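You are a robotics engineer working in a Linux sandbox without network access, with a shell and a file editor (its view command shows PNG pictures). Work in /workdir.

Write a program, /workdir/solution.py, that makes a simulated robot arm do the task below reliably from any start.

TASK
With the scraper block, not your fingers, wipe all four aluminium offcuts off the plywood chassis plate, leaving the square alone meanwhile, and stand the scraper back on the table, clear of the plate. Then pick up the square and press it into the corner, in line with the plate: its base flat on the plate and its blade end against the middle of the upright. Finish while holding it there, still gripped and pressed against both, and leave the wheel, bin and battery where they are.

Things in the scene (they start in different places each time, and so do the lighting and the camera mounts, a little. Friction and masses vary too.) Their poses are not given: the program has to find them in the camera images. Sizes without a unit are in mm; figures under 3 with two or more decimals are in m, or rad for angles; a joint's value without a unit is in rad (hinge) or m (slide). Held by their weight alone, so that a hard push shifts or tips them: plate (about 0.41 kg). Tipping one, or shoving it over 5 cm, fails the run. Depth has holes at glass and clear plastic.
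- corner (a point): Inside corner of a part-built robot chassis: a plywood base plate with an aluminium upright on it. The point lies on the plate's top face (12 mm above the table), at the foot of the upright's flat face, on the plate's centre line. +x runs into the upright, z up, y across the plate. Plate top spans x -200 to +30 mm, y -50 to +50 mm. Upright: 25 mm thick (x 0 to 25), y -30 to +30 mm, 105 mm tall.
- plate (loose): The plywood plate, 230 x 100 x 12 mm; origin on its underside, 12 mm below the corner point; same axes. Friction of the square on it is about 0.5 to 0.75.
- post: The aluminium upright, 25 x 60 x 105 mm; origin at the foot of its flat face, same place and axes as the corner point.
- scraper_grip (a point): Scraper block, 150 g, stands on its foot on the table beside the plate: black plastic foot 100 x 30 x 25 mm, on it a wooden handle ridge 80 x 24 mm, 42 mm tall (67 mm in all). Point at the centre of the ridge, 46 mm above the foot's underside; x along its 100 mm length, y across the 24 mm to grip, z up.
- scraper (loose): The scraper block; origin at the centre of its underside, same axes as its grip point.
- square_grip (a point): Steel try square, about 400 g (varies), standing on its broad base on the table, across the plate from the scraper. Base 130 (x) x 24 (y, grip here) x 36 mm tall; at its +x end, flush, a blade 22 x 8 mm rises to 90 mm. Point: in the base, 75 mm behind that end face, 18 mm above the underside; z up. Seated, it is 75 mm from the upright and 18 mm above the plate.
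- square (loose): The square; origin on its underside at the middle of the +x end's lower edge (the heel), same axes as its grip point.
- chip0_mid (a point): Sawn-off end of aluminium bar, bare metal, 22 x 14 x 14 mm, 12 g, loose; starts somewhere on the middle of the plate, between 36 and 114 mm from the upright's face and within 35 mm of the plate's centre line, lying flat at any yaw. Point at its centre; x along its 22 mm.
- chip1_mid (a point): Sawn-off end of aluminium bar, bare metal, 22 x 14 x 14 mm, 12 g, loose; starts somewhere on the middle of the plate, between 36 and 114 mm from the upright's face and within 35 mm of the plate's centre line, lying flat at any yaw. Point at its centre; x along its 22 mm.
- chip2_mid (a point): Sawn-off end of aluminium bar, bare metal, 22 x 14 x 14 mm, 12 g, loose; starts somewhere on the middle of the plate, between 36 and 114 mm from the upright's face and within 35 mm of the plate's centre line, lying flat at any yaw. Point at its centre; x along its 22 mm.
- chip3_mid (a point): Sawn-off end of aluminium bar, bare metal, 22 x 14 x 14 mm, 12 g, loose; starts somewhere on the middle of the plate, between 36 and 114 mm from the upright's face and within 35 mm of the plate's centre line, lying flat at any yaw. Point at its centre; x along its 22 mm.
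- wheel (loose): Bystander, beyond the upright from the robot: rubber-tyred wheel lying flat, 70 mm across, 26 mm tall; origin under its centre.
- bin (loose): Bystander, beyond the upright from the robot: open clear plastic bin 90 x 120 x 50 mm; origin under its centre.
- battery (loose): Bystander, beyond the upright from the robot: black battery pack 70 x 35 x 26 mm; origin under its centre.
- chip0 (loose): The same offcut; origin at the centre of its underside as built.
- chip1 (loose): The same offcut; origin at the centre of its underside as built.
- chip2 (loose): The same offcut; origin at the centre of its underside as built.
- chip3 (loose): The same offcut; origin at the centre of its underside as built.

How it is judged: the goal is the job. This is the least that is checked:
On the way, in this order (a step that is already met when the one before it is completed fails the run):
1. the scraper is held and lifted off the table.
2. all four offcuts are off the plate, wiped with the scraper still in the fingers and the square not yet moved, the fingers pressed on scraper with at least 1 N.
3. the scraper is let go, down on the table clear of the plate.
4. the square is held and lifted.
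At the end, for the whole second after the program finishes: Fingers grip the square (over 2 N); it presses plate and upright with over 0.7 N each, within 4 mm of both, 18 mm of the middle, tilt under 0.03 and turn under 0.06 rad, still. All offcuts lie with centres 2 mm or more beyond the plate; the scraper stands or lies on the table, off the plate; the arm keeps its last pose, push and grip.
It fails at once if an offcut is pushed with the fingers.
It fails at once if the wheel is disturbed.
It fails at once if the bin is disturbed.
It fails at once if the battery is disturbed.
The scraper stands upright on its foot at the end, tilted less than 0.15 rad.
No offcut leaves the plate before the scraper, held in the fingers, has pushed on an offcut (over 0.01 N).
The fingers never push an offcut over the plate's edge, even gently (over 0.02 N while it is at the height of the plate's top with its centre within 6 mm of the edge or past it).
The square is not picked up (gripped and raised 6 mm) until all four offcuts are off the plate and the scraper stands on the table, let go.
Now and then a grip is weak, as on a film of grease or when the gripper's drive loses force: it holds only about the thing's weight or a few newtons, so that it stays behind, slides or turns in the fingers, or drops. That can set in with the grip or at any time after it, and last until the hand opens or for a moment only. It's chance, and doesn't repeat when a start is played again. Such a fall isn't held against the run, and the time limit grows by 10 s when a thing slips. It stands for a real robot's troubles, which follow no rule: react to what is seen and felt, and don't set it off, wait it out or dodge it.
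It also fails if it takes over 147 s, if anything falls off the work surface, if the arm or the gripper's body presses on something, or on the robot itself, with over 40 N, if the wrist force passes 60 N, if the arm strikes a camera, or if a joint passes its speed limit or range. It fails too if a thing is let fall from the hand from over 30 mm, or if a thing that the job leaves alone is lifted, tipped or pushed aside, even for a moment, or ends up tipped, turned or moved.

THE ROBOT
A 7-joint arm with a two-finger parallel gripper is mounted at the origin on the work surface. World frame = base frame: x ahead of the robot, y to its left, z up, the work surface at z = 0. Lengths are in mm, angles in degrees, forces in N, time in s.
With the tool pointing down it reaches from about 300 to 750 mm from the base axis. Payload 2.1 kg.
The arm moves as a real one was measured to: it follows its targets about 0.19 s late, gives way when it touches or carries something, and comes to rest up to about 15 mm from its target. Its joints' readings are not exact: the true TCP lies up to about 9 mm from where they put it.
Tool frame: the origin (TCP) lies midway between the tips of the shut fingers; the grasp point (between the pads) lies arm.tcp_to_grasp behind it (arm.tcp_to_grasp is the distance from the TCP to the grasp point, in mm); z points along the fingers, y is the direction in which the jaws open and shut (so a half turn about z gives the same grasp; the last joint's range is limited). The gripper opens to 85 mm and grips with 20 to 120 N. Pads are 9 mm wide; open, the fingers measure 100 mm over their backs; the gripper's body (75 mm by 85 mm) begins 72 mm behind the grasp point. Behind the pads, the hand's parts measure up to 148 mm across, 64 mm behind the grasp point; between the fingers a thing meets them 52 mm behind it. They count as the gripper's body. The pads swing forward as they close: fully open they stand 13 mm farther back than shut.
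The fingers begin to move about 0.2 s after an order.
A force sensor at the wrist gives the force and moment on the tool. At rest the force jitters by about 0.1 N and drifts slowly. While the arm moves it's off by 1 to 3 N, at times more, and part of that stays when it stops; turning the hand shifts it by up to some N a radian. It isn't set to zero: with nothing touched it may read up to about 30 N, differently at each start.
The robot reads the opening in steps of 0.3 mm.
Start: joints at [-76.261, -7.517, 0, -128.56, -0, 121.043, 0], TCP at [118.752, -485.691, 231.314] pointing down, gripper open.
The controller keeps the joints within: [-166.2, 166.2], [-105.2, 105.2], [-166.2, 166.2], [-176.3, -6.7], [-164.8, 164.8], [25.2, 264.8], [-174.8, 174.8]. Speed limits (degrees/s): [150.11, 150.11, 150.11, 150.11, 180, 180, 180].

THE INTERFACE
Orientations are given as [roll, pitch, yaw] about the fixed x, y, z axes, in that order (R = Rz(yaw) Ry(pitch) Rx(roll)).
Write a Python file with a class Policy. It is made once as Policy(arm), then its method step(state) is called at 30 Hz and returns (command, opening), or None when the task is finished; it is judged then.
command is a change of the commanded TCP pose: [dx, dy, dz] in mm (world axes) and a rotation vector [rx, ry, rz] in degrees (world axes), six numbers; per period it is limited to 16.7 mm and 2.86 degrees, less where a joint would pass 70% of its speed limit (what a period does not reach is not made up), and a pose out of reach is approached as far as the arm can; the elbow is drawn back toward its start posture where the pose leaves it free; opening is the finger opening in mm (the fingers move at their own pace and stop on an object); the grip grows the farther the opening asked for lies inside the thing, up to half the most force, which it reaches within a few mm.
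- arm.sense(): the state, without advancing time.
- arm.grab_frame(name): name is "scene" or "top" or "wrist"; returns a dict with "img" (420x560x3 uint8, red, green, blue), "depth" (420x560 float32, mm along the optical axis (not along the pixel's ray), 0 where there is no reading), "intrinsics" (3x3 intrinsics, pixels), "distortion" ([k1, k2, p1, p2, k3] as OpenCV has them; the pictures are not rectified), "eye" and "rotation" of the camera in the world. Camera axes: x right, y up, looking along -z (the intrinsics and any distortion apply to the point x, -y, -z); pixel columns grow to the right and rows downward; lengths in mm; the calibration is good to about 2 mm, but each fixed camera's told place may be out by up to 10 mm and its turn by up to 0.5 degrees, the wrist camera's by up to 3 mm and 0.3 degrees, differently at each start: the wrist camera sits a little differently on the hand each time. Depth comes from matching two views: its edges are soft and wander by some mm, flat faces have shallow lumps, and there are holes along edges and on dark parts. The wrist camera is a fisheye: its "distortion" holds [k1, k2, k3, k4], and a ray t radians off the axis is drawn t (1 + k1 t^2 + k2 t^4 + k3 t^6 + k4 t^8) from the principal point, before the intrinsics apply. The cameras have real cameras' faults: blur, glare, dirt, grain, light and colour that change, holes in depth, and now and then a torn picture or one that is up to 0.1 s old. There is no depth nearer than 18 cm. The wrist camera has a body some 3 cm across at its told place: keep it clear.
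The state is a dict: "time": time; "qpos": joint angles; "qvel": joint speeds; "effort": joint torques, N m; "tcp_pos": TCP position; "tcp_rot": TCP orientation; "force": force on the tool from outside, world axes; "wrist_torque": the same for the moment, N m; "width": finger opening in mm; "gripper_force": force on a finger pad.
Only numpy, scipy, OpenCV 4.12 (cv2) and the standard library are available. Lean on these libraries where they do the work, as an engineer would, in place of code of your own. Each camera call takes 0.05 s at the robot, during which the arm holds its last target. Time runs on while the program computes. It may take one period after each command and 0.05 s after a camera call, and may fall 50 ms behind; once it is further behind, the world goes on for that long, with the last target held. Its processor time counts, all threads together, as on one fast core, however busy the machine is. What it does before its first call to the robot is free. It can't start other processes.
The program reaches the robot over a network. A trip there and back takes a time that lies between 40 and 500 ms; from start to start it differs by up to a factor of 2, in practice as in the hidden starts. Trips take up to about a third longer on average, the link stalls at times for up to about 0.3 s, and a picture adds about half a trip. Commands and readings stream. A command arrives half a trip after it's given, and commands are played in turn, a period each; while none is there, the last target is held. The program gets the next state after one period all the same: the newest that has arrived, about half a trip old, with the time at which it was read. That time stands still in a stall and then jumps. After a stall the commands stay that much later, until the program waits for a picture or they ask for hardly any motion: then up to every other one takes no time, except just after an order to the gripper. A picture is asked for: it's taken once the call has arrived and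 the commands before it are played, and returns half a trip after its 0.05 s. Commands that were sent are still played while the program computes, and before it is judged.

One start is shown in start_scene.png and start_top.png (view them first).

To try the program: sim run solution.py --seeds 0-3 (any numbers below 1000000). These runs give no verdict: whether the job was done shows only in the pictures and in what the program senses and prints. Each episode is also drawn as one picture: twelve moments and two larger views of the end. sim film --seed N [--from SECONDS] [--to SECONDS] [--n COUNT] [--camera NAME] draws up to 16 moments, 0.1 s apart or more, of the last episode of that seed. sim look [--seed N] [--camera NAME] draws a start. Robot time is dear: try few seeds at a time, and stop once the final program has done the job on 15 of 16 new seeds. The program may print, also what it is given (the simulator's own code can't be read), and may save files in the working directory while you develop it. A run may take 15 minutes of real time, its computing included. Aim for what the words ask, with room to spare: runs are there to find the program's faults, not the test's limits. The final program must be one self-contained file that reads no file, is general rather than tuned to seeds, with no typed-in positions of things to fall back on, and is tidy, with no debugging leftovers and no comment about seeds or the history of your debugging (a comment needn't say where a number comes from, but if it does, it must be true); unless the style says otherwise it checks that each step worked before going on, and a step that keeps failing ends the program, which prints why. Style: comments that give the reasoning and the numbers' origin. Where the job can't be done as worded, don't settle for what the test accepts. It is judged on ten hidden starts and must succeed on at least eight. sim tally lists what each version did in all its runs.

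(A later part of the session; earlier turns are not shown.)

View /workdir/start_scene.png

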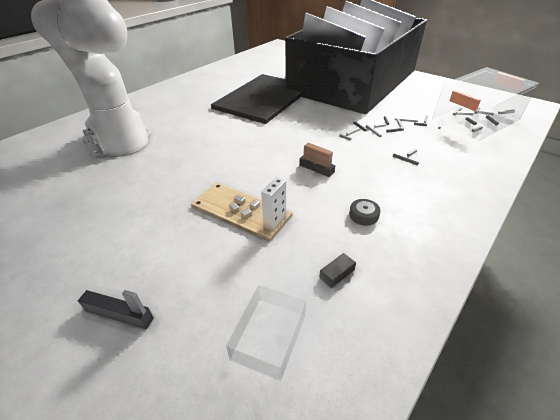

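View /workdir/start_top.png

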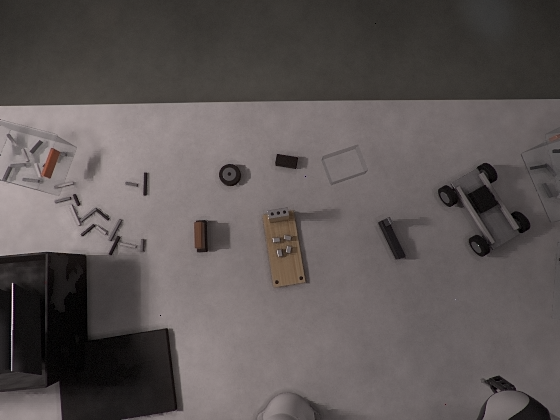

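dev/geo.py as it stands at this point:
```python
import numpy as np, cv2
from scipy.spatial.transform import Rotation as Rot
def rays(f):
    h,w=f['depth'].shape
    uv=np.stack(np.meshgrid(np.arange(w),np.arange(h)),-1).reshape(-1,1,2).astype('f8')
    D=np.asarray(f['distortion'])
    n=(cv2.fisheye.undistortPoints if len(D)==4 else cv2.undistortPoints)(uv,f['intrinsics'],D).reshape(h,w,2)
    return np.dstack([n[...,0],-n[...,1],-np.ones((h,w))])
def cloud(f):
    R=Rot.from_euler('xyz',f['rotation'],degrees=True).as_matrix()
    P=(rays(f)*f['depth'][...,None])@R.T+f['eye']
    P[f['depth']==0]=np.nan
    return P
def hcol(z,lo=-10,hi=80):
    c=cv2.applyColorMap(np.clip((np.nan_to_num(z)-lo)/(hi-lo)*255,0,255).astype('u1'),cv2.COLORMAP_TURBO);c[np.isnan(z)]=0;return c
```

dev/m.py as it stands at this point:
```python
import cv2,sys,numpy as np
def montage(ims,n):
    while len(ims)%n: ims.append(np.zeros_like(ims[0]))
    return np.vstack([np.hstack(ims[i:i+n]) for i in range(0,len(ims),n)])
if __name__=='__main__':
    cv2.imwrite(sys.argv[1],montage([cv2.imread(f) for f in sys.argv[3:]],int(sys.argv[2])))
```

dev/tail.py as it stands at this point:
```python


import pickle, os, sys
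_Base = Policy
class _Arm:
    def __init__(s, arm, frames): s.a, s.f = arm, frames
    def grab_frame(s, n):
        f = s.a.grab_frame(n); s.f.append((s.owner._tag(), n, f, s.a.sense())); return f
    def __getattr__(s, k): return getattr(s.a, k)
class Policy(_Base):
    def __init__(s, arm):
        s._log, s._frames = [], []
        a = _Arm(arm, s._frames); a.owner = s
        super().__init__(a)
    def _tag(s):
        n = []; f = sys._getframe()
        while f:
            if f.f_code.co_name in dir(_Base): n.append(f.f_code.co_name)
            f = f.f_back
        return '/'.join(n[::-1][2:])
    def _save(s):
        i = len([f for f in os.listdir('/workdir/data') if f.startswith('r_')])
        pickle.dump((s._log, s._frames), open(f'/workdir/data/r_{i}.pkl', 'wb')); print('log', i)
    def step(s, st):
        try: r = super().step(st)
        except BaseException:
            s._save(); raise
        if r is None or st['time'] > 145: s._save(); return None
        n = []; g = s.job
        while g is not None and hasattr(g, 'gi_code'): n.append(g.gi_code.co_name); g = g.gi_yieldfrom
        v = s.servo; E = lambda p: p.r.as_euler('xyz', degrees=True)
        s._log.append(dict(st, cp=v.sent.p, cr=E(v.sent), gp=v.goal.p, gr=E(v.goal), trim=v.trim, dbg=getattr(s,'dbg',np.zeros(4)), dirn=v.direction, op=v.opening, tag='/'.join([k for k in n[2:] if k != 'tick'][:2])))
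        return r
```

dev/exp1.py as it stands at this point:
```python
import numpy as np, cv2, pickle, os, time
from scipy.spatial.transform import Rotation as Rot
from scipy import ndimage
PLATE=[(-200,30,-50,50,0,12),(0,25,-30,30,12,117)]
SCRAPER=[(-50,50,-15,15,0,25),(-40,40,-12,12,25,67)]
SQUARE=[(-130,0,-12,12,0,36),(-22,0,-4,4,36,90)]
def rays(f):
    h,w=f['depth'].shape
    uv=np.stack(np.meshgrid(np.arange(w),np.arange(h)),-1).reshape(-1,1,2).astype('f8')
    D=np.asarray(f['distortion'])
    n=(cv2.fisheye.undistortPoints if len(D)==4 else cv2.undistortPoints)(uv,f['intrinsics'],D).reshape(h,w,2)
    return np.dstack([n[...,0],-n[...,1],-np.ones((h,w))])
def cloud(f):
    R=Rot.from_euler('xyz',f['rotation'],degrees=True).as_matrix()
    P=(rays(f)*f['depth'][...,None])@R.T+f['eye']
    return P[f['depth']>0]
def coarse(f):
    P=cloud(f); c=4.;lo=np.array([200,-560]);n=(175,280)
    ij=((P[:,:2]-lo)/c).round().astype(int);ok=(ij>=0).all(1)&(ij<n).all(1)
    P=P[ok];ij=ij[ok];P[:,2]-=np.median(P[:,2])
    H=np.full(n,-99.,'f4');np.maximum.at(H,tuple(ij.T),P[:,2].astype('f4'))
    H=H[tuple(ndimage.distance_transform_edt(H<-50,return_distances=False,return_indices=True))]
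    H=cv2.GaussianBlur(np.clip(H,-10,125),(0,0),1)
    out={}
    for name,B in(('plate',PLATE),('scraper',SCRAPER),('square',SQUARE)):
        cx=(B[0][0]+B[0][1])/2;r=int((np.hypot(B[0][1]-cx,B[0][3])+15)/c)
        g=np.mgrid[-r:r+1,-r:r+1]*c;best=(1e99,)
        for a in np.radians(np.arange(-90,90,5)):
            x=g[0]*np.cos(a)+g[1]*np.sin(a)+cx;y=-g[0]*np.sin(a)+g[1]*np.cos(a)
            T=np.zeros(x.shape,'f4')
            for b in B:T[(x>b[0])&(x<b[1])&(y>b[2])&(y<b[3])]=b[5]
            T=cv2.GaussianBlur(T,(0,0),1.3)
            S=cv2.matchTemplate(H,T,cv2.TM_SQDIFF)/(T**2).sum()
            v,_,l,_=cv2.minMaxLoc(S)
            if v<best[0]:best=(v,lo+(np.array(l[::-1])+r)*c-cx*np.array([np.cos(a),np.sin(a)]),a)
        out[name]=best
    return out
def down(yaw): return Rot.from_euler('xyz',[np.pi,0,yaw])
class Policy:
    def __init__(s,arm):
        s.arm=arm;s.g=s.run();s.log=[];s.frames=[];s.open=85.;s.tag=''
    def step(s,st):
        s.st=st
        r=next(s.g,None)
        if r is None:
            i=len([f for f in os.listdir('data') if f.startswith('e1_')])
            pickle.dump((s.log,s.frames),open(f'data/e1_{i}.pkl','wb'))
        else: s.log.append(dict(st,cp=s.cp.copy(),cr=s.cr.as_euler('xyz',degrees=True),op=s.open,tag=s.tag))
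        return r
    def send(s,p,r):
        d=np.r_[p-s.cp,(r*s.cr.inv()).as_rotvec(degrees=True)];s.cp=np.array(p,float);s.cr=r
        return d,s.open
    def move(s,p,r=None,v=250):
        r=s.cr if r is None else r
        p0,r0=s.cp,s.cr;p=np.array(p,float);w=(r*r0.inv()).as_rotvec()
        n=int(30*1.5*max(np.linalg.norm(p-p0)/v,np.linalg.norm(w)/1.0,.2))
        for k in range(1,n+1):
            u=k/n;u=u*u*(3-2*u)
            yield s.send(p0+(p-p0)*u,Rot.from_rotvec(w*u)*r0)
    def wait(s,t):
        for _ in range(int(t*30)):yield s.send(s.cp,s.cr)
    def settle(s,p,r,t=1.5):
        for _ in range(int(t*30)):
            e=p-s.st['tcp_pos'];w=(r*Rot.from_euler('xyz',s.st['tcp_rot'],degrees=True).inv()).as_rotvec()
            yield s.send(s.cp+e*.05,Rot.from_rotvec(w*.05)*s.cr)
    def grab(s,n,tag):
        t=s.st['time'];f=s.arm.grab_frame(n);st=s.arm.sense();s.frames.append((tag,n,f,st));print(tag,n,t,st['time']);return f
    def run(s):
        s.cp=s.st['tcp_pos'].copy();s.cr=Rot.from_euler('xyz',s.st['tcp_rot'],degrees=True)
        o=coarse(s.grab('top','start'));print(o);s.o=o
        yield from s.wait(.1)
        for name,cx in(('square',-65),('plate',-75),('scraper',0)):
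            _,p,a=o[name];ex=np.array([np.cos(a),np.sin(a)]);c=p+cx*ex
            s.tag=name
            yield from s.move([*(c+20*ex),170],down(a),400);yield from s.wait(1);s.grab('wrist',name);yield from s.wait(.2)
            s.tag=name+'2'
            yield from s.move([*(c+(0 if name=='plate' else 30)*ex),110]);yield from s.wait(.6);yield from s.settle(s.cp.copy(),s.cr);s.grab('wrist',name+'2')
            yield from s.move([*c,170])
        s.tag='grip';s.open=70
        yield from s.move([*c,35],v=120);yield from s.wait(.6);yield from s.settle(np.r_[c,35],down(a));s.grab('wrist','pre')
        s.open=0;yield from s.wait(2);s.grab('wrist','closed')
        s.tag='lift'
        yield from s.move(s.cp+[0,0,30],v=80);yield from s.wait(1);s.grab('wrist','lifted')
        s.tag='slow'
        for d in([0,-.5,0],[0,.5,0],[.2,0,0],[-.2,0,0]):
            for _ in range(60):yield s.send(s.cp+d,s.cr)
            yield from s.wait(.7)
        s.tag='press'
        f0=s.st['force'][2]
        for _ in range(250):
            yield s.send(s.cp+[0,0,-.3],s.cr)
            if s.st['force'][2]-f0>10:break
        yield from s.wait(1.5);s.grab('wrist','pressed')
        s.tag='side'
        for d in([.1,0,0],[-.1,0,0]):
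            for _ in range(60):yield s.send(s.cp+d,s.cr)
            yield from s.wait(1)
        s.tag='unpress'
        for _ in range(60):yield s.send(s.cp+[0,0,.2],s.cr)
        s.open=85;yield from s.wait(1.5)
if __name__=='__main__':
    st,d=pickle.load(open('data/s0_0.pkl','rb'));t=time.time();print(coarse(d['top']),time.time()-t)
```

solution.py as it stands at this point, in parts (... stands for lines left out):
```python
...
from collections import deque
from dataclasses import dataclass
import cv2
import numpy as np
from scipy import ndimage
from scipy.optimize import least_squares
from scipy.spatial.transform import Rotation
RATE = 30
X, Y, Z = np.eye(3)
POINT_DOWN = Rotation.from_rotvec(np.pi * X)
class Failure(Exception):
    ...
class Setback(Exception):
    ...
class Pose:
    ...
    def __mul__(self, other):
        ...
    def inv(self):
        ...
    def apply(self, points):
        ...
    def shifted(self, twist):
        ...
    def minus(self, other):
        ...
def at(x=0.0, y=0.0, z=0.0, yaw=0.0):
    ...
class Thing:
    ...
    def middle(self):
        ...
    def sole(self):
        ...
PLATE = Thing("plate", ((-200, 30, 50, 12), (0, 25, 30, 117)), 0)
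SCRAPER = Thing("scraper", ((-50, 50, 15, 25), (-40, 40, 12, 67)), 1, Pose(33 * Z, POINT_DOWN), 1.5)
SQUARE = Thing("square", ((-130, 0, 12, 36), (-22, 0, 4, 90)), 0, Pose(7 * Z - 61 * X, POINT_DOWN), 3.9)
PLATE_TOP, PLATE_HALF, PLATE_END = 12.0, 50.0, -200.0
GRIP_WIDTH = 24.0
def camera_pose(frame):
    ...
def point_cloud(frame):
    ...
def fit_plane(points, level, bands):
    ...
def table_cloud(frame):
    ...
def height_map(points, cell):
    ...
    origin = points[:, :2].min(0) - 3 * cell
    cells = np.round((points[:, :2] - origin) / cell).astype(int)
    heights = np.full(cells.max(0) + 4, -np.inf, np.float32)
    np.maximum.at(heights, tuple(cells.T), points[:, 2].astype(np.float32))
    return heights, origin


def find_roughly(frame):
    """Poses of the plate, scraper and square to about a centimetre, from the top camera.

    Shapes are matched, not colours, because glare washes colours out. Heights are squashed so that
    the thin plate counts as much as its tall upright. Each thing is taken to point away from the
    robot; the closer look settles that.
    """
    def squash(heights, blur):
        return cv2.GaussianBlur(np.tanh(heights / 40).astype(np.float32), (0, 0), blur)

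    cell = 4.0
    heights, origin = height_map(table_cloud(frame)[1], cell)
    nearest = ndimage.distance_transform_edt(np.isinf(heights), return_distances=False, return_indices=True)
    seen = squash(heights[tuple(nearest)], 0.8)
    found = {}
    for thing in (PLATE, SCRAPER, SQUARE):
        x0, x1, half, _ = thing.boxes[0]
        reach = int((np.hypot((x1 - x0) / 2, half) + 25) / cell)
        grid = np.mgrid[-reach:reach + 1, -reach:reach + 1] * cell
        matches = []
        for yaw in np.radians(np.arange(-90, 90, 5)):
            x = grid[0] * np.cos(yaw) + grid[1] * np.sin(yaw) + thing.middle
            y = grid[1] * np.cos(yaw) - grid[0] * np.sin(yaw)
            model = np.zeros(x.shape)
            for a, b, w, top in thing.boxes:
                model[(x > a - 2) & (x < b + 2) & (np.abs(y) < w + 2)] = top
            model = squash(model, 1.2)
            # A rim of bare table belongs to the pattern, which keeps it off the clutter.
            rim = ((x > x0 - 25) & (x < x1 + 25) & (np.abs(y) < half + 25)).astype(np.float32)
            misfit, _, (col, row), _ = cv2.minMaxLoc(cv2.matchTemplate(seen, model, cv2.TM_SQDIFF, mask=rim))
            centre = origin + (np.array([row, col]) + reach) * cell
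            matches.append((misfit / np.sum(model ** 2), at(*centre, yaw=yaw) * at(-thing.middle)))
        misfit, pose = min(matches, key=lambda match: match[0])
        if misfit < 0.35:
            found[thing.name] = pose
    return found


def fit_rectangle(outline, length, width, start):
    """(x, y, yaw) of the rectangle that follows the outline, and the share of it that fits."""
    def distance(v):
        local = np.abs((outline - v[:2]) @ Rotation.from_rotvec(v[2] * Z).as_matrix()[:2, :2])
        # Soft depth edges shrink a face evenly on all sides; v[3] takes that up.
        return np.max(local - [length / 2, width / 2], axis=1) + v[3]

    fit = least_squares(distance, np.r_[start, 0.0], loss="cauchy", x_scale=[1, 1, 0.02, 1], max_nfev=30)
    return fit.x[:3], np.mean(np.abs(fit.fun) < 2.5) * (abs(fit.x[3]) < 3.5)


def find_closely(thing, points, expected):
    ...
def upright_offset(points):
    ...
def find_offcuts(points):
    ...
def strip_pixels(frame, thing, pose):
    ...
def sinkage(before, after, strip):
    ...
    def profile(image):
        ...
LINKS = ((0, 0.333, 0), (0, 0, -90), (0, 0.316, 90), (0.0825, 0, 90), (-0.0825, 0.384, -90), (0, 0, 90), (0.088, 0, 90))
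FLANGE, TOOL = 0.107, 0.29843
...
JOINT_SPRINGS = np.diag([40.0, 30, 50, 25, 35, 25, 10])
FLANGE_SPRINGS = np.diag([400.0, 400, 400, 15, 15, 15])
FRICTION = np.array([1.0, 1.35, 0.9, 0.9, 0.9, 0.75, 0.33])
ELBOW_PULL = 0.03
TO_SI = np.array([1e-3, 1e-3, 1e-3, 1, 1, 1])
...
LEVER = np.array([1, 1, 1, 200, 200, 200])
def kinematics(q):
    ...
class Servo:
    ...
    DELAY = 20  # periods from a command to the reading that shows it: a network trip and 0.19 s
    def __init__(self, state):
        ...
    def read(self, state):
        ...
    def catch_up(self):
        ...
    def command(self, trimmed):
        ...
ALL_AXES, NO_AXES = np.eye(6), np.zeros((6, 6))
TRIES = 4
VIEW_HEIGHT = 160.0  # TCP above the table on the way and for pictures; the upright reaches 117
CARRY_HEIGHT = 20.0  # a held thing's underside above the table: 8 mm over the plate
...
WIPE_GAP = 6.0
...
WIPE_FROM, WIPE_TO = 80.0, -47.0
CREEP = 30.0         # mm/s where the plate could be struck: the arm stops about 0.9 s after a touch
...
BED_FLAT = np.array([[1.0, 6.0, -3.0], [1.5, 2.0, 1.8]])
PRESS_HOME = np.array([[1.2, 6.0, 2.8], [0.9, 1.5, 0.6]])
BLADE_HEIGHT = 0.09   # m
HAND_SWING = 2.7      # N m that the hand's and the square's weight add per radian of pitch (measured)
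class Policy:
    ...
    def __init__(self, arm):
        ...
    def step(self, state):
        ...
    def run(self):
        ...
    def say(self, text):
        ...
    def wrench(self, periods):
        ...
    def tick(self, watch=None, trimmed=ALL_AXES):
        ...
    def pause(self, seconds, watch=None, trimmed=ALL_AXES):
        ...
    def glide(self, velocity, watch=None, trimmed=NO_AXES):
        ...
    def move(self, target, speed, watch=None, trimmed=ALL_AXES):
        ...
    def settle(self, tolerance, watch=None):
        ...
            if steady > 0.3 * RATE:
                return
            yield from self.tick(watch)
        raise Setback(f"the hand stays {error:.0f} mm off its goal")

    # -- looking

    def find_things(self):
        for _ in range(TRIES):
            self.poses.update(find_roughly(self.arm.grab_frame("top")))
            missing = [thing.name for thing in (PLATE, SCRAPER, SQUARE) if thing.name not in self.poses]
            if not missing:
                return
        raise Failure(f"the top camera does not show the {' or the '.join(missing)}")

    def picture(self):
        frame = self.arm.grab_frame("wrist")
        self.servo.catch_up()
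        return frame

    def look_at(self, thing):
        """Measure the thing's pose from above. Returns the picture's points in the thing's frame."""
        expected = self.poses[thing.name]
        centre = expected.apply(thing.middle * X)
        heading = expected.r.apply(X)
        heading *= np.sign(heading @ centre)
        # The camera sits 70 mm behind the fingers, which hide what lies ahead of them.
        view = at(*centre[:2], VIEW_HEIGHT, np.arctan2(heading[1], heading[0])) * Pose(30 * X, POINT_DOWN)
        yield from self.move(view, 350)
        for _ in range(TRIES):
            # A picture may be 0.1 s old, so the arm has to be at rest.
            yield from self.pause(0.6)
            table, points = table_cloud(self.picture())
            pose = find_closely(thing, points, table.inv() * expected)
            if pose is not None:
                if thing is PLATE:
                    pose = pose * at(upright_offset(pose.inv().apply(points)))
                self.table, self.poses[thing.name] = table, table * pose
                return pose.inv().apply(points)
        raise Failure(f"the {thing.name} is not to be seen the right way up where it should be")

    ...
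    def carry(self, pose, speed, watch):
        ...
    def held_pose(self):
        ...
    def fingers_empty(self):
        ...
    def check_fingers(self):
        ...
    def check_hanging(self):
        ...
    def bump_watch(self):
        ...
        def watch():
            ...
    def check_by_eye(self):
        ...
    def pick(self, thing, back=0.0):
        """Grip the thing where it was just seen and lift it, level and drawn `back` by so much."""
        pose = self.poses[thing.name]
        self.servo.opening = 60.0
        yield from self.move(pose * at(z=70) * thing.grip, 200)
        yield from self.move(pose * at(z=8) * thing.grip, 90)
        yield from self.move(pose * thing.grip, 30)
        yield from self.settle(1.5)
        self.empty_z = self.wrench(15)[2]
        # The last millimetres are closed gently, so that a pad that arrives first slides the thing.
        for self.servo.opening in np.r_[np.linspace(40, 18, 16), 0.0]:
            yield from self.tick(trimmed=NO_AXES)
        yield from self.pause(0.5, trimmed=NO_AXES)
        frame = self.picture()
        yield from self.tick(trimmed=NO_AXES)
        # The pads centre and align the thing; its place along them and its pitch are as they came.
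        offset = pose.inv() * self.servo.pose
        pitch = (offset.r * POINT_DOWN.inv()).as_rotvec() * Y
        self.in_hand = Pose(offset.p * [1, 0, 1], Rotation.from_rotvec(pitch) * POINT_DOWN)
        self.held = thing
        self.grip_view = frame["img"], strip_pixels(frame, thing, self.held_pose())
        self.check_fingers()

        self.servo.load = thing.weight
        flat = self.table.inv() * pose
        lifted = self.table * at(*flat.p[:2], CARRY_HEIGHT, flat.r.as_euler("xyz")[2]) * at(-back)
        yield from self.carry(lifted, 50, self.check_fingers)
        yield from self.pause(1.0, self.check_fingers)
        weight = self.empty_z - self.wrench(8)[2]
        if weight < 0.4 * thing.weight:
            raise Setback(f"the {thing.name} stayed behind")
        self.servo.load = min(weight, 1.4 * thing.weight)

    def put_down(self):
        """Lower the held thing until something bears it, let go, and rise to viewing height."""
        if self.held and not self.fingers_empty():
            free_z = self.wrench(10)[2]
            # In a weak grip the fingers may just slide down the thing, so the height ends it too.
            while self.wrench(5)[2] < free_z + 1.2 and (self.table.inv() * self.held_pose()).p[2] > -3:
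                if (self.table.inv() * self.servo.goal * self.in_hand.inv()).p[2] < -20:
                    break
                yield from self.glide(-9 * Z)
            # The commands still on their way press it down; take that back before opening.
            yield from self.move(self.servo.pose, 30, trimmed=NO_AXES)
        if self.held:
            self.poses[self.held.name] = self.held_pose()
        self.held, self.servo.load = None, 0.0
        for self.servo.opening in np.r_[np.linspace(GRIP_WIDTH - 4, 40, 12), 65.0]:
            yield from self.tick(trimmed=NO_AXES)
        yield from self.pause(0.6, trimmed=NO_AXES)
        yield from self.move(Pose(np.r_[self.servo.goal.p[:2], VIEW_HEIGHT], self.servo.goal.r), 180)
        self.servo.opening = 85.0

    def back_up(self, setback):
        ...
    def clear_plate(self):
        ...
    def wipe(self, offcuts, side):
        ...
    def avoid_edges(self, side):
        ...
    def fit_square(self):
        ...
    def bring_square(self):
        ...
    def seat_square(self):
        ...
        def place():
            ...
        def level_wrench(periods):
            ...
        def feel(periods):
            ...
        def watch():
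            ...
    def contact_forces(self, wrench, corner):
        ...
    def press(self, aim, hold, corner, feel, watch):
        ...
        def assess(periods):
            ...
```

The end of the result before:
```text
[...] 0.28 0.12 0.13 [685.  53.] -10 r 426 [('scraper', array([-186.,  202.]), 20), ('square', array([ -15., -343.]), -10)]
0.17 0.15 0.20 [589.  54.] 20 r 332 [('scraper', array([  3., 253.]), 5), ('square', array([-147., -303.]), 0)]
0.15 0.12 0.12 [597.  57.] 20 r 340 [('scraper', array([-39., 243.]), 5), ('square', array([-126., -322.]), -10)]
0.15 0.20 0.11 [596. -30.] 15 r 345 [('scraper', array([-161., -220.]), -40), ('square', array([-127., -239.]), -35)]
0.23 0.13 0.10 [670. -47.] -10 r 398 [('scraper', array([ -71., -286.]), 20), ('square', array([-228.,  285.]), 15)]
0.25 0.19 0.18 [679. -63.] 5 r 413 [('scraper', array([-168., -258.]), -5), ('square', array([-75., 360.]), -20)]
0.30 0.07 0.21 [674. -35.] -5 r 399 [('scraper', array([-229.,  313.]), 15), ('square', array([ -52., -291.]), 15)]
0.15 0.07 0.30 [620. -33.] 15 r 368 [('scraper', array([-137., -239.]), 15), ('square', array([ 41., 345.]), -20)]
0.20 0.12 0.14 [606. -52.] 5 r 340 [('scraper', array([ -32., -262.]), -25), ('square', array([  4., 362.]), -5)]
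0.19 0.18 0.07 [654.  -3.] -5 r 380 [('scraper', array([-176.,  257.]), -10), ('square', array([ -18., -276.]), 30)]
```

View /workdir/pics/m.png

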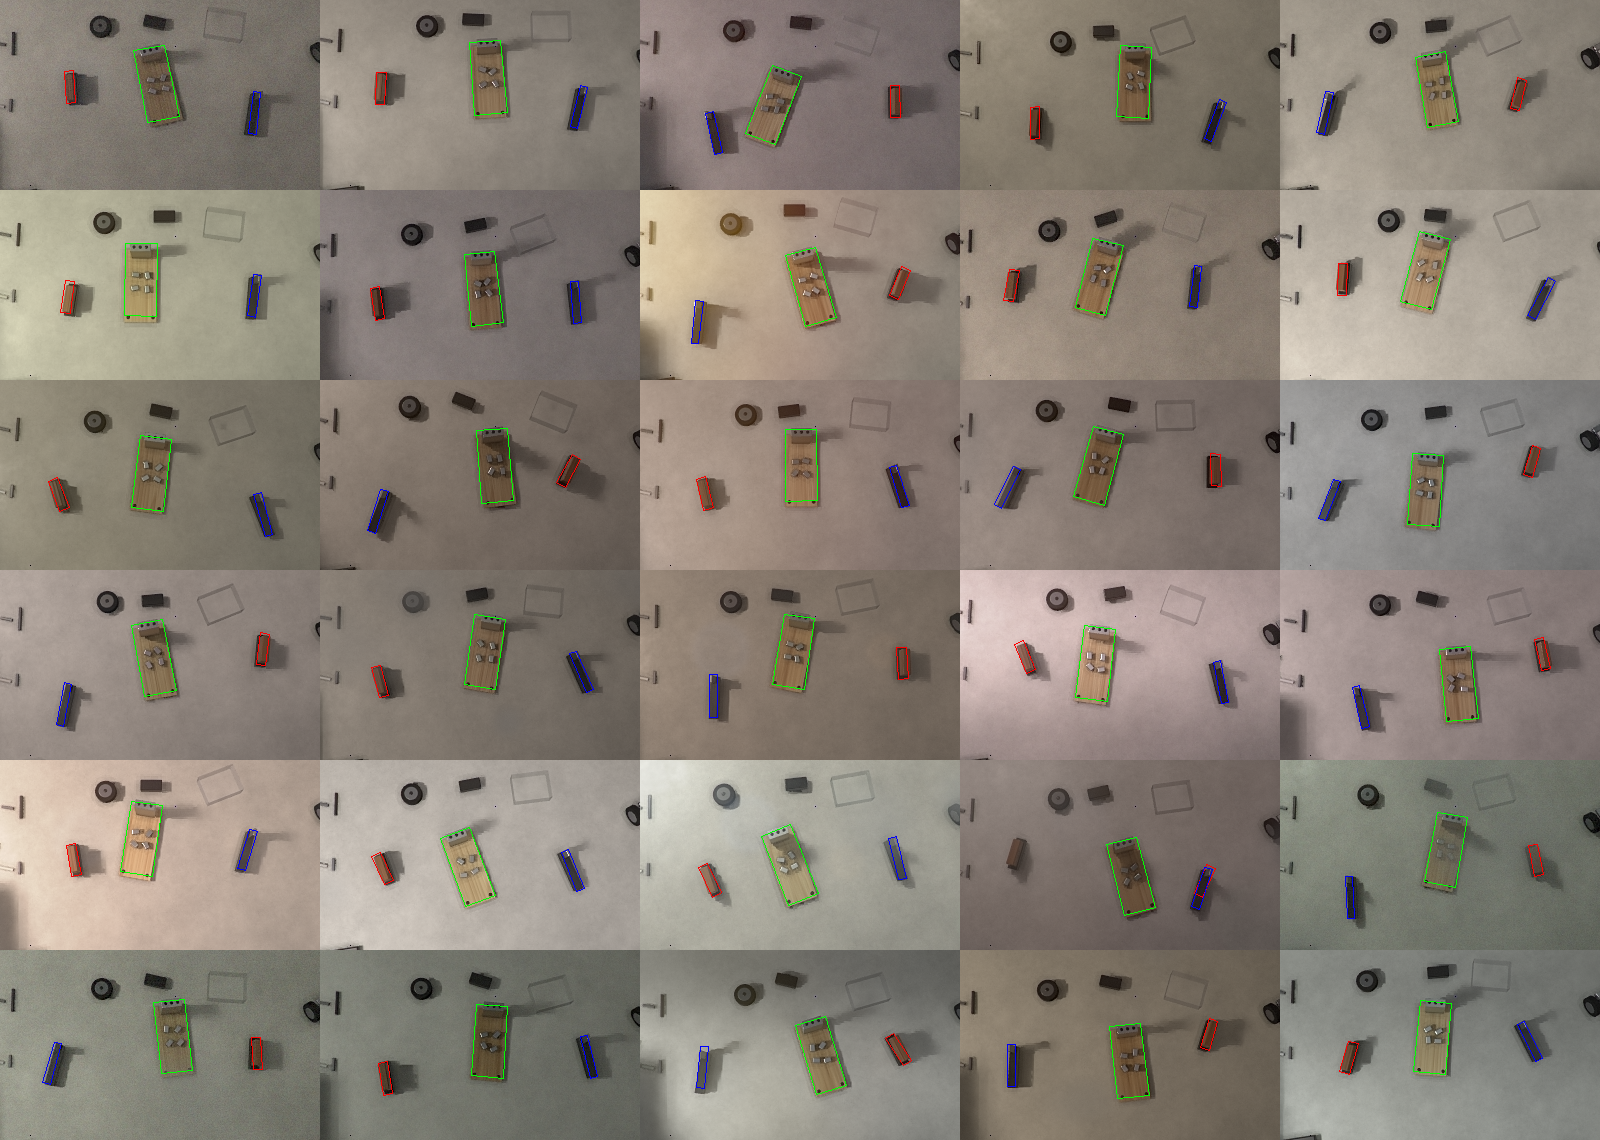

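```bash
cd /workdir; cat > dev/co.py <<'E'
import pickle,glob,sys
sys.path.insert(0,'/workdir');sys.path.insert(0,'dev')
from solution import *
from geo import hcol
from m import montage
np.set_printoptions(precision=2,suppress=True,linewidth=170)
cell=4.
maps=[height_map(table_cloud(pickle.load(open(fn,'rb')))[1],cell) for fn in sorted(glob.glob('data/top_*'))]
def fill(h,mode):
    if mode=='near':return h[tuple(ndimage.distance_transform_edt(np.isinf(h),return_distances=False,return_indices=True))]
    z=np.where(np.isinf(h),0,h);return np.where(np.isinf(h),ndimage.grey_closing(z,3),h)
def run(h,origin,thing,mode,scale,grow,blur):
    sq=lambda h,b:cv2.GaussianBlur(np.tanh(h/scale).astype('f4'),(0,0),b)
    seen=sq(fill(h,mode),.8)
    x0,x1,half,_=thing.boxes[0];reach=int((np.hypot((x1-x0)/2,half)+25)/cell);grid=np.mgrid[-reach:reach+1,-reach:reach+1]*cell;S=[]
    for yaw in np.radians(np.arange(-90,90,7.5)):
        x=grid[0]*np.cos(yaw)+grid[1]*np.sin(yaw)+thing.middle;y=grid[1]*np.cos(yaw)-grid[0]*np.sin(yaw);model=np.zeros(x.shape)
        for a,b,w,top in thing.boxes:model[(x>a-grow)&(x<b+grow)&(abs(y)<w+grow)]=top
        model=sq(model,blur);rim=((x>x0-25)&(x<x1+25)&(abs(y)<half+25)).astype('f4')
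        S.append(cv2.matchTemplate(seen,model,cv2.TM_SQDIFF,mask=rim)/np.sum(model**2))
    S=np.min(S,0);i=np.unravel_index(S.argmin(),S.shape);b=S[i];g=np.indices(S.shape);S[np.hypot(g[0]-i[0],g[1]-i[1])<25]=9
    return b,S.min()
ims=[]
for k in(0,23,27,12):
    for mode in('near','zero'):ims.append(cv2.resize(hcol(fill(maps[k][0],mode)[40:170,90:340],-10,90),None,fx=3,fy=3,interpolation=0))
cv2.imwrite('pics/m.png',montage(ims,2))
for thing,scales in((PLATE,(25,40)),(SCRAPER,(40,90)),(SQUARE,(40,90))):
  for mode in('near','zero'):
    for scale in scales:
      for grow in(2,4):
        R=np.array([run(*m,thing,mode,scale,grow,1.3) for m in maps[::2]+[maps[23],maps[27]]])
        print(thing.name,mode,scale,grow,'best mean/max',R[:,0].mean().round(2),R[:,0].max().round(2),'second min',R[:,1].min().round(2),'min gap',(R[:,1]-R[:,0]).min().round(2),flush=True)
E
python3 dev/co.py
```

View /workdir/pics/m.png

```text
plate near 25 2 best mean/max 0.19 0.26 second min 0.32 min gap 0.1
plate near 25 4 best mean/max 0.15 0.21 second min 0.31 min gap 0.13
plate near 40 2 best mean/max 0.23 0.29 second min 0.36 min gap 0.06
plate near 40 4 best mean/max 0.16 0.22 second min 0.36 min gap 0.15
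plate zero 25 2 best mean/max 0.15 0.21 second min 0.38 min gap 0.22
plate zero 25 4 best mean/max 0.13 0.17 second min 0.37 min gap 0.23
plate zero 40 2 best mean/max 0.16 0.23 second min 0.39 min gap 0.2
plate zero 40 4 best mean/max 0.14 0.17 second min 0.37 min gap 0.23
scraper near 40 2 best mean/max 0.12 0.19 second min 0.18 min gap 0.01
scraper near 40 4 best mean/max 0.07 0.17 second min 0.15 min gap 0.01
scraper near 90 2 best mean/max 0.08 0.19 second min 0.19 min gap 0.03
scraper near 90 4 best mean/max 0.05 0.14 second min 0.18 min gap 0.09
scraper zero 40 2 best mean/max 0.1 0.2 second min 0.17 min gap 0.03
scraper zero 40 4 best mean/max 0.07 0.16 second min 0.14 min gap 0.03
scraper zero 90 2 best mean/max 0.07 0.17 second min 0.21 min gap 0.04
scraper zero 90 4 best mean/max 0.06 0.14 second min 0.19 min gap 0.1
square near 40 2 best mean/max 0.15 0.28 second min 0.37 min gap 0.09
square near 40 4 best mean/max 0.09 0.14 second min 0.28 min gap 0.19
square near 90 2 best mean/max 0.12 0.34 second min 0.39 min gap 0.05
square near 90 4 best mean/max 0.08 0.15 second min 0.36 min gap 0.21
square zero 40 2 best mean/max 0.13 0.22 second min 0.36 min gap 0.15
square zero 40 4 best mean/max 0.09 0.14 second min 0.28 min gap 0.16
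square zero 90 2 best mean/max 0.1 0.18 second min 0.39 min gap 0.27
square zero 90 4 best mean/max 0.09 0.13 second min 0.35 min gap 0.22
```

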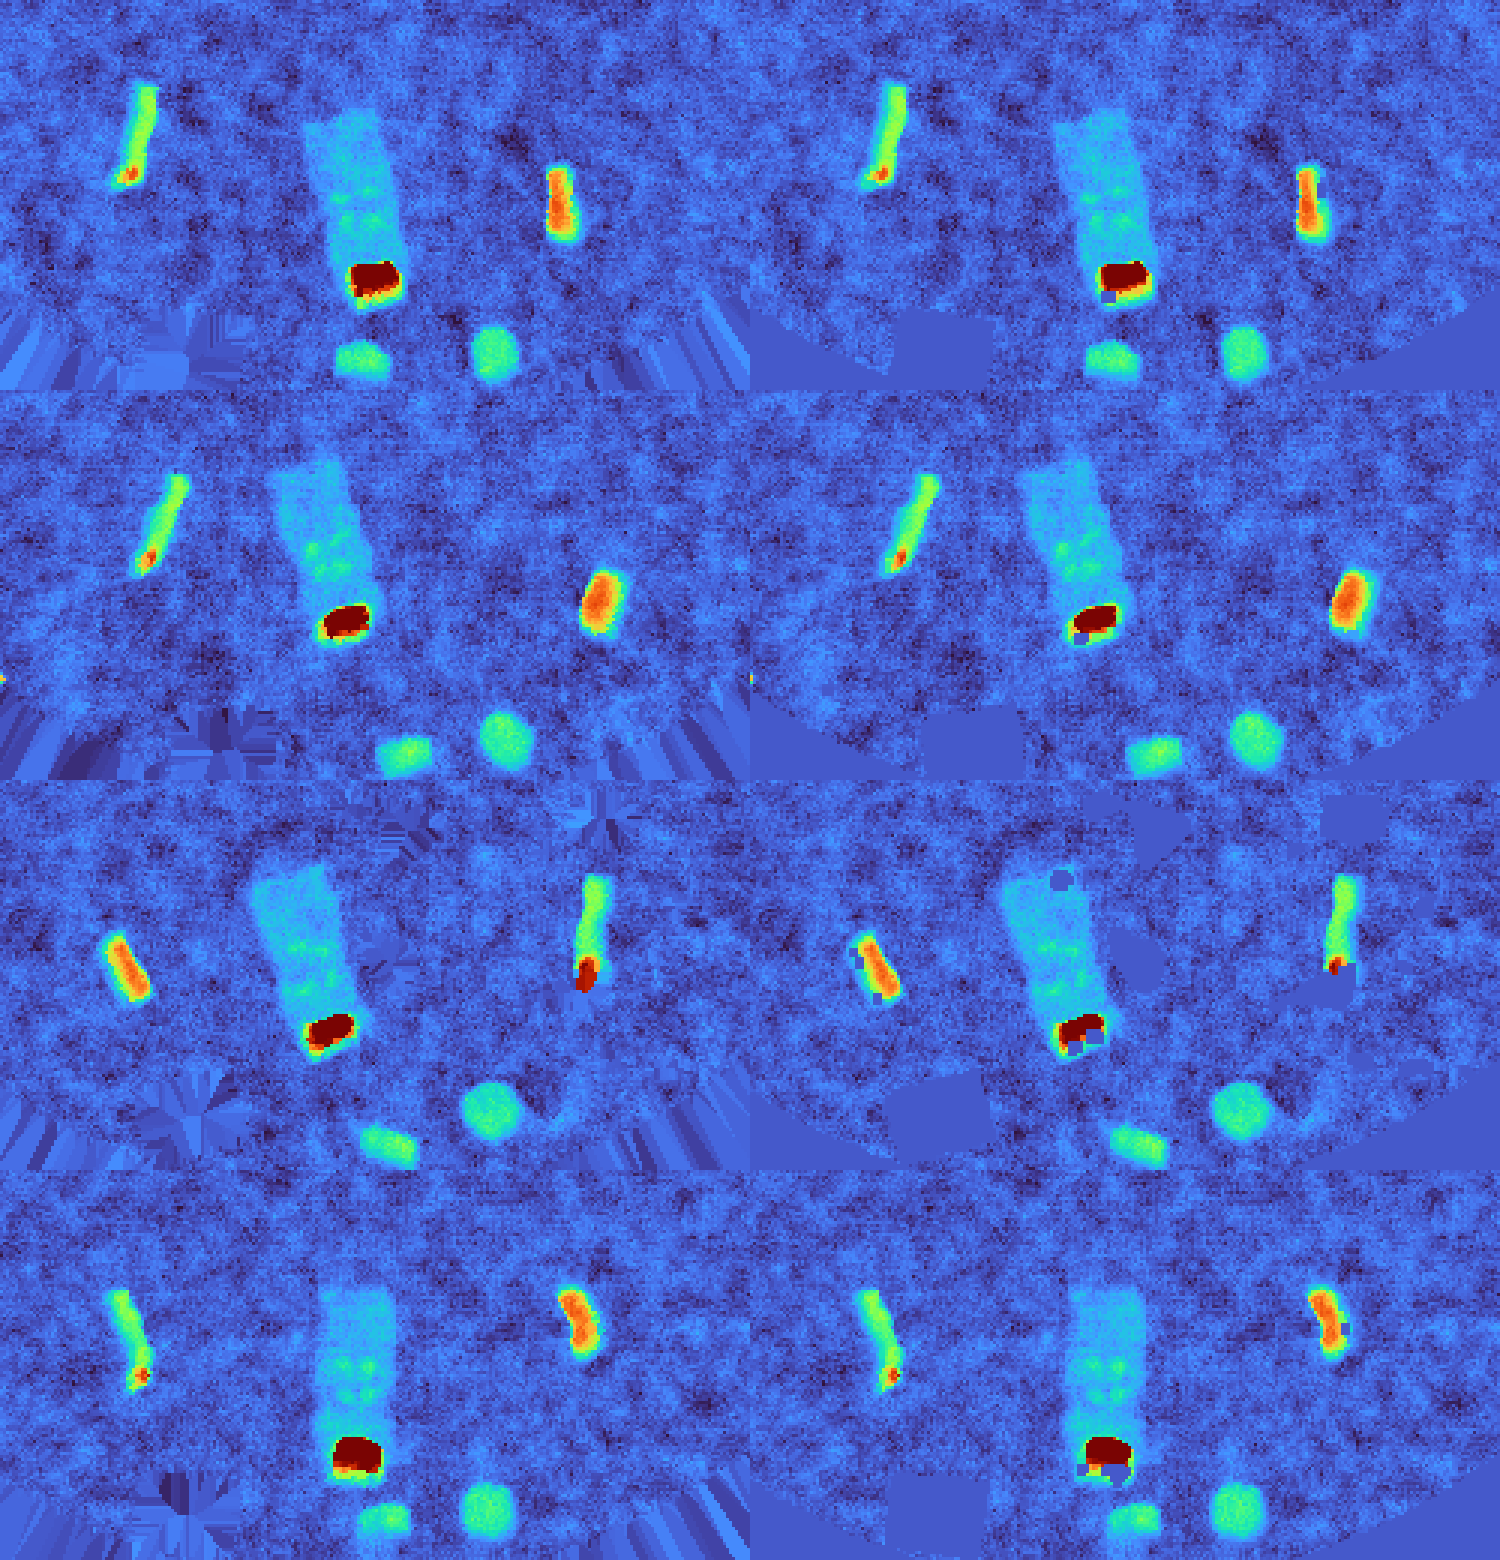

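```bash
cd /workdir; python3 - <<'E'
s=open('solution.py').read()
def rep(a,b):
    global s
    assert s.count(a)==1,a
    s=s.replace(a,b)
def span(a,b,new):
    global s
    i=s.index(a);j=s.index(b,i) if b else len(s);s=s[:i]+new+s[j:]
span("def find_roughly","def fit_rectangle",'''def find_roughly(frame):
    """Poses of the plate, square and scraper to about a centimetre, from a fixed camera's depth.

    Shapes are matched, not colours, because glare washes colours out. Each thing is taken to point
    away from the robot; the closer look settles that.
    """
    def squash(heights, scale, blur):
        return cv2.GaussianBlur(np.tanh(heights / scale).astype(np.float32), (0, 0), blur)

    cell = 4.0
    heights, origin = height_map(table_cloud(frame)[1], cell)
    # Small holes are closed; large ones are mostly table in something's shadow.
    holes = np.isinf(heights)
    heights[holes] = 0
    heights[holes] = ndimage.grey_closing(heights, 3)[holes]
    places = origin + np.moveaxis(np.indices(heights.shape), 0, -1) * cell
    found = {}
    # The plate's heights are squashed harder, so that its thin board counts as much as its upright.
    for thing, scale in ((PLATE, 40), (SQUARE, 90), (SCRAPER, 90)):
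        seen = squash(heights, scale, 0.8)
        x0, x1, half, _ = thing.boxes[0]
        reach = int((np.hypot((x1 - x0) / 2, half) + 25) / cell)
        grid = np.moveaxis(np.mgrid[-reach:reach + 1, -reach:reach + 1], 0, -1) * cell
        matches = []
        for yaw in np.radians(np.arange(-90, 90, 6)):
            pose = at(yaw=yaw) * at(-thing.middle)
            model = np.zeros(grid.shape[:2])
            for box in thing.boxes:
                model[covers(box, pose, grid, 4)] = box[3]  # from afar, things look 4 mm fatter
            model = squash(model, scale, 1.3)
            # A rim of bare table belongs to the pattern, which keeps it off the clutter.
            rim = covers(thing.boxes[0], pose, grid, 25).astype(np.float32)
            misfit, _, (col, row), _ = cv2.minMaxLoc(cv2.matchTemplate(seen, model, cv2.TM_SQDIFF, mask=rim))
            matches.append((misfit / np.sum(model ** 2), at(*places[row + reach, col + reach]) * pose))
        misfit, pose = min(matches, key=lambda match: match[0])
        # In sample pictures the right thing scored below 0.2, and wrong ones 0.35 or more.
        if misfit < 0.32:
            found[thing.name] = pose
            heights[covers(thing.boxes[0], pose, places, 25)] = 0
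    return found


''')
rep("def find_roughly",'''def covers(box, pose, places, margin):
    """Which of the places (..., 2) lie within `margin` of the box's footprint."""
    x, y = np.moveaxis((places - pose.p[:2]) @ pose.r.as_matrix()[:2, :2], -1, 0)
    return (x > box[0] - margin) & (x < box[1] + margin) & (np.abs(y) < box[2] + margin)


def find_roughly''')
span("    def find_things","    def picture",'''    def find_things(self):
        for camera in ("top", "top", "scene", "scene"):
            self.poses = find_roughly(self.arm.grab_frame(camera)) | self.poses
            missing = [thing.name for thing in (PLATE, SCRAPER, SQUARE) if thing.name not in self.poses]
            if not missing:
                return
        raise Failure(f"the fixed cameras do not show the {' or the '.join(missing)}")

''')
span("        # The camera sits 70 mm","            # A picture may be",'''        above = at(*centre[:2], VIEW_HEIGHT, np.arctan2(heading[1], heading[0]))
        # The camera sits 70 mm behind the fingers, which hide what lies ahead of them. Further tries
        # look from elsewhere, in case glare or dirt on the lens is in the way.
        for ahead, aside in ((30, 0), (30, 40), (10, -40), (60, 0)):
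            yield from self.move(above * at(ahead, aside) * Pose(np.zeros(3), POINT_DOWN), 350)
''')
rep("        self.servo.opening = 60.0\n","        # 12 mm to spare on each side; no wider, as offcuts may lie near the square.\n        self.servo.opening = 48.0\n")
rep("np.r_[np.linspace(GRIP_WIDTH - 4, 40, 12), 65.0]","np.r_[np.linspace(GRIP_WIDTH - 4, 40, 12), 55.0]")
open('solution.py','w').write(s)
t=open('dev/tail.py').read()
t=t.replace('''        try: r = super().step(st)''','''        st = s._inject(st)
        try: r = super().step(st)''').replace('''        return r
''','''        if s._left > 0: s._left -= 1; r = (r[0], max(r[1], s._f[3]))
        return r
    _left = 0; _mask = 0; _n = 0; _f = None
    def _inject(s, st):
        # fault = (generator path fragment, periods into it, periods open, opening, hide from the gripper readings)
        if FAULTS and s.held:
            n = []; g = s.job
            while g is not None and hasattr(g, 'gi_code'): n.append(g.gi_code.co_name); g = g.gi_yieldfrom
            f = FAULTS[0]
            if f[0](s, '/'.join(n)):
                s._n += 1
                if s._n > f[1]: s._f = FAULTS.pop(0); s._n = 0; s._left = f[2]; s._mask = (f[2] + 45) * f[4]; print('INJECT', round(st['time'], 1))
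        if s._mask > 0: s._mask -= 1; st = dict(st, gripper_force=max(st['gripper_force'], 50.))
        return st
FAULTS = []
def rel(s): return (s.poses['plate'].inv() * s.servo.goal * s.in_hand.inv()).p
''')
open('dev/tail.py','w').write(t)
E
sed -i "s/\[c\]<59/[c]<47/" dev/marg.py
python3 - <<'E'
import pickle,glob,time
src=open('solution.py').read().replace("        if misfit < 0.32:","        M.append(misfit);s2=squash(np.where(covers(thing.boxes[0],pose,places,25),0,heights),scale,.8);M.append(cv2.matchTemplate(s2,model,cv2.TM_SQDIFF,mask=rim).min()/np.sum(model**2))\n        if misfit < 0.32:")
M=[];exec(src)
np.set_printoptions(precision=2,suppress=True)
for fn in sorted(glob.glob('data/top_*')):
    P=find_roughly(pickle.load(open(fn,'rb')));i=P['plate'].inv();assert (i*P['square']).p[1]*(i*P['scraper']).p[1]<0
M2=np.reshape(M,(-1,6));print(M2.max(0),M2.min(0));M.clear()
st,d=pickle.load(open('data/s0_0.pkl','rb'))
for c in('top','scene'):print({k:v.p for k,v in find_roughly(d[c]).items()})
print(np.array(M))
E
cat > dev/inj.sh <<'E'
#!/bin/bash
cd /workdir; (cat solution.py dev/tail.py; echo "FAULTS += [$2]") > dev/inj_$1.py; sim run dev/inj_$1.py --seeds $1-$1 | grep -v peaks
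E
chmod +x dev/inj.sh
dev/inj.sh 8 "(lambda s,n:'wipe' in n and abs(rel(s)[1])<5,0,12,27,1),(lambda s,n:'bring' in n and rel(s)[0]>-120 and abs(rel(s)[1])<5,0,12,27,1)"
dev/inj.sh 9 "(lambda s,n:'wipe' in n,20,8,26,1),(lambda s,n:'bring' in n and rel(s)[0]>-212 and abs(rel(s)[1])<3,0,12,27,1)"
```

```text
[0.17 0.58 0.13 0.57 0.13 0.46] [0.09 0.38 0.05 0.43 0.03 0.33]
{'plate': array([650.77, -23.59,   0.  ]), 'square': array([ 526.57, -326.53,    0.  ]), 'scraper': array([541.93, 286.67,   0.  ])}
{'plate': array([641.68, -26.63,   0.  ]), 'square': array([ 513.48, -325.57,    0.  ]), 'scraper': array([536.84, 279.64,   0.  ])}
[0.11 0.52 0.09 0.46 0.05 0.44 0.15 0.51 0.08 0.49 0.08 0.34]
seed 8: ran (128.11 s, 0.73 s of it while the program computed)
  printed:
      4.1 s  4 offcuts on the plate
      eye 1.0 0.96 0.96
      eye 1.0 0.98 0.96
    INJECT 22.5
     23.4 s  the scraper drags or has run into something; putting it down to start afresh
      eye -0.5 0.97 0.97
      eye 0.0 0.99 0.99
     62.9 s  the plate is bare and the scraper stands in its place
    INJECT 82.3
     83.4 s  the square has slid down or run onto something; putting it down to start afresh
    touch [-1.1 -0.6  4.1] [-0.11 -0.49  0.01]
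    down [-1.  -0.2  0.5] [-0.04 -0.08  0.  ]
    flat [-1.  -0.2  0.4] [-0.04 -0.09  0.  ] [ 2.3  4.5 -3.5 -0.4]
    home [-2.   0.8 -1.3] [-0.01  1.68  0.03] [1.6 5.8 1.8 0. ]
    126.4 s  done: the square presses 5.8 N on the plate and at least 1.8 N on the upright 0.0035
    log 8
seed 8 drawn, picture: /workdir/pics/film_42_8.png
1 run
seed 9: ran (132.3 s, 0.78 s of it while the program computed)
  printed:
      4.1 s  4 offcuts on the plate
    INJECT 16.0
     19.8 s  the scraper has slid down or run onto something; putting it down to start afresh
      eye 0.0 0.99 0.99
      eye 0.0 0.99 0.99
     63.1 s  the plate is bare and the scraper stands in its place
    INJECT 80.2
     81.4 s  the square has slid down or run onto something; putting it down to start afresh
    touch [0.1 0.1 4.2] [-0.03 -0.47 -0.07]
    down [0.4 0.7 0.7] [ 0.1  -0.04 -0.05]
    flat [0.4 0.7 0.6] [ 0.1  -0.04 -0.04] [ 2.2  4.3 -3.5 -0.2]
    home [-0.7  0.8 -1.3] [0.08 1.91 0.15] [1.6 5.7 2.4 0.3]
    130.4 s  done: the square presses 5.7 N on the plate and at least 2.4 N on the upright 0.0043
    log 9
seed 9 drawn, picture: /workdir/pics/film_43_9.png
1 run
```

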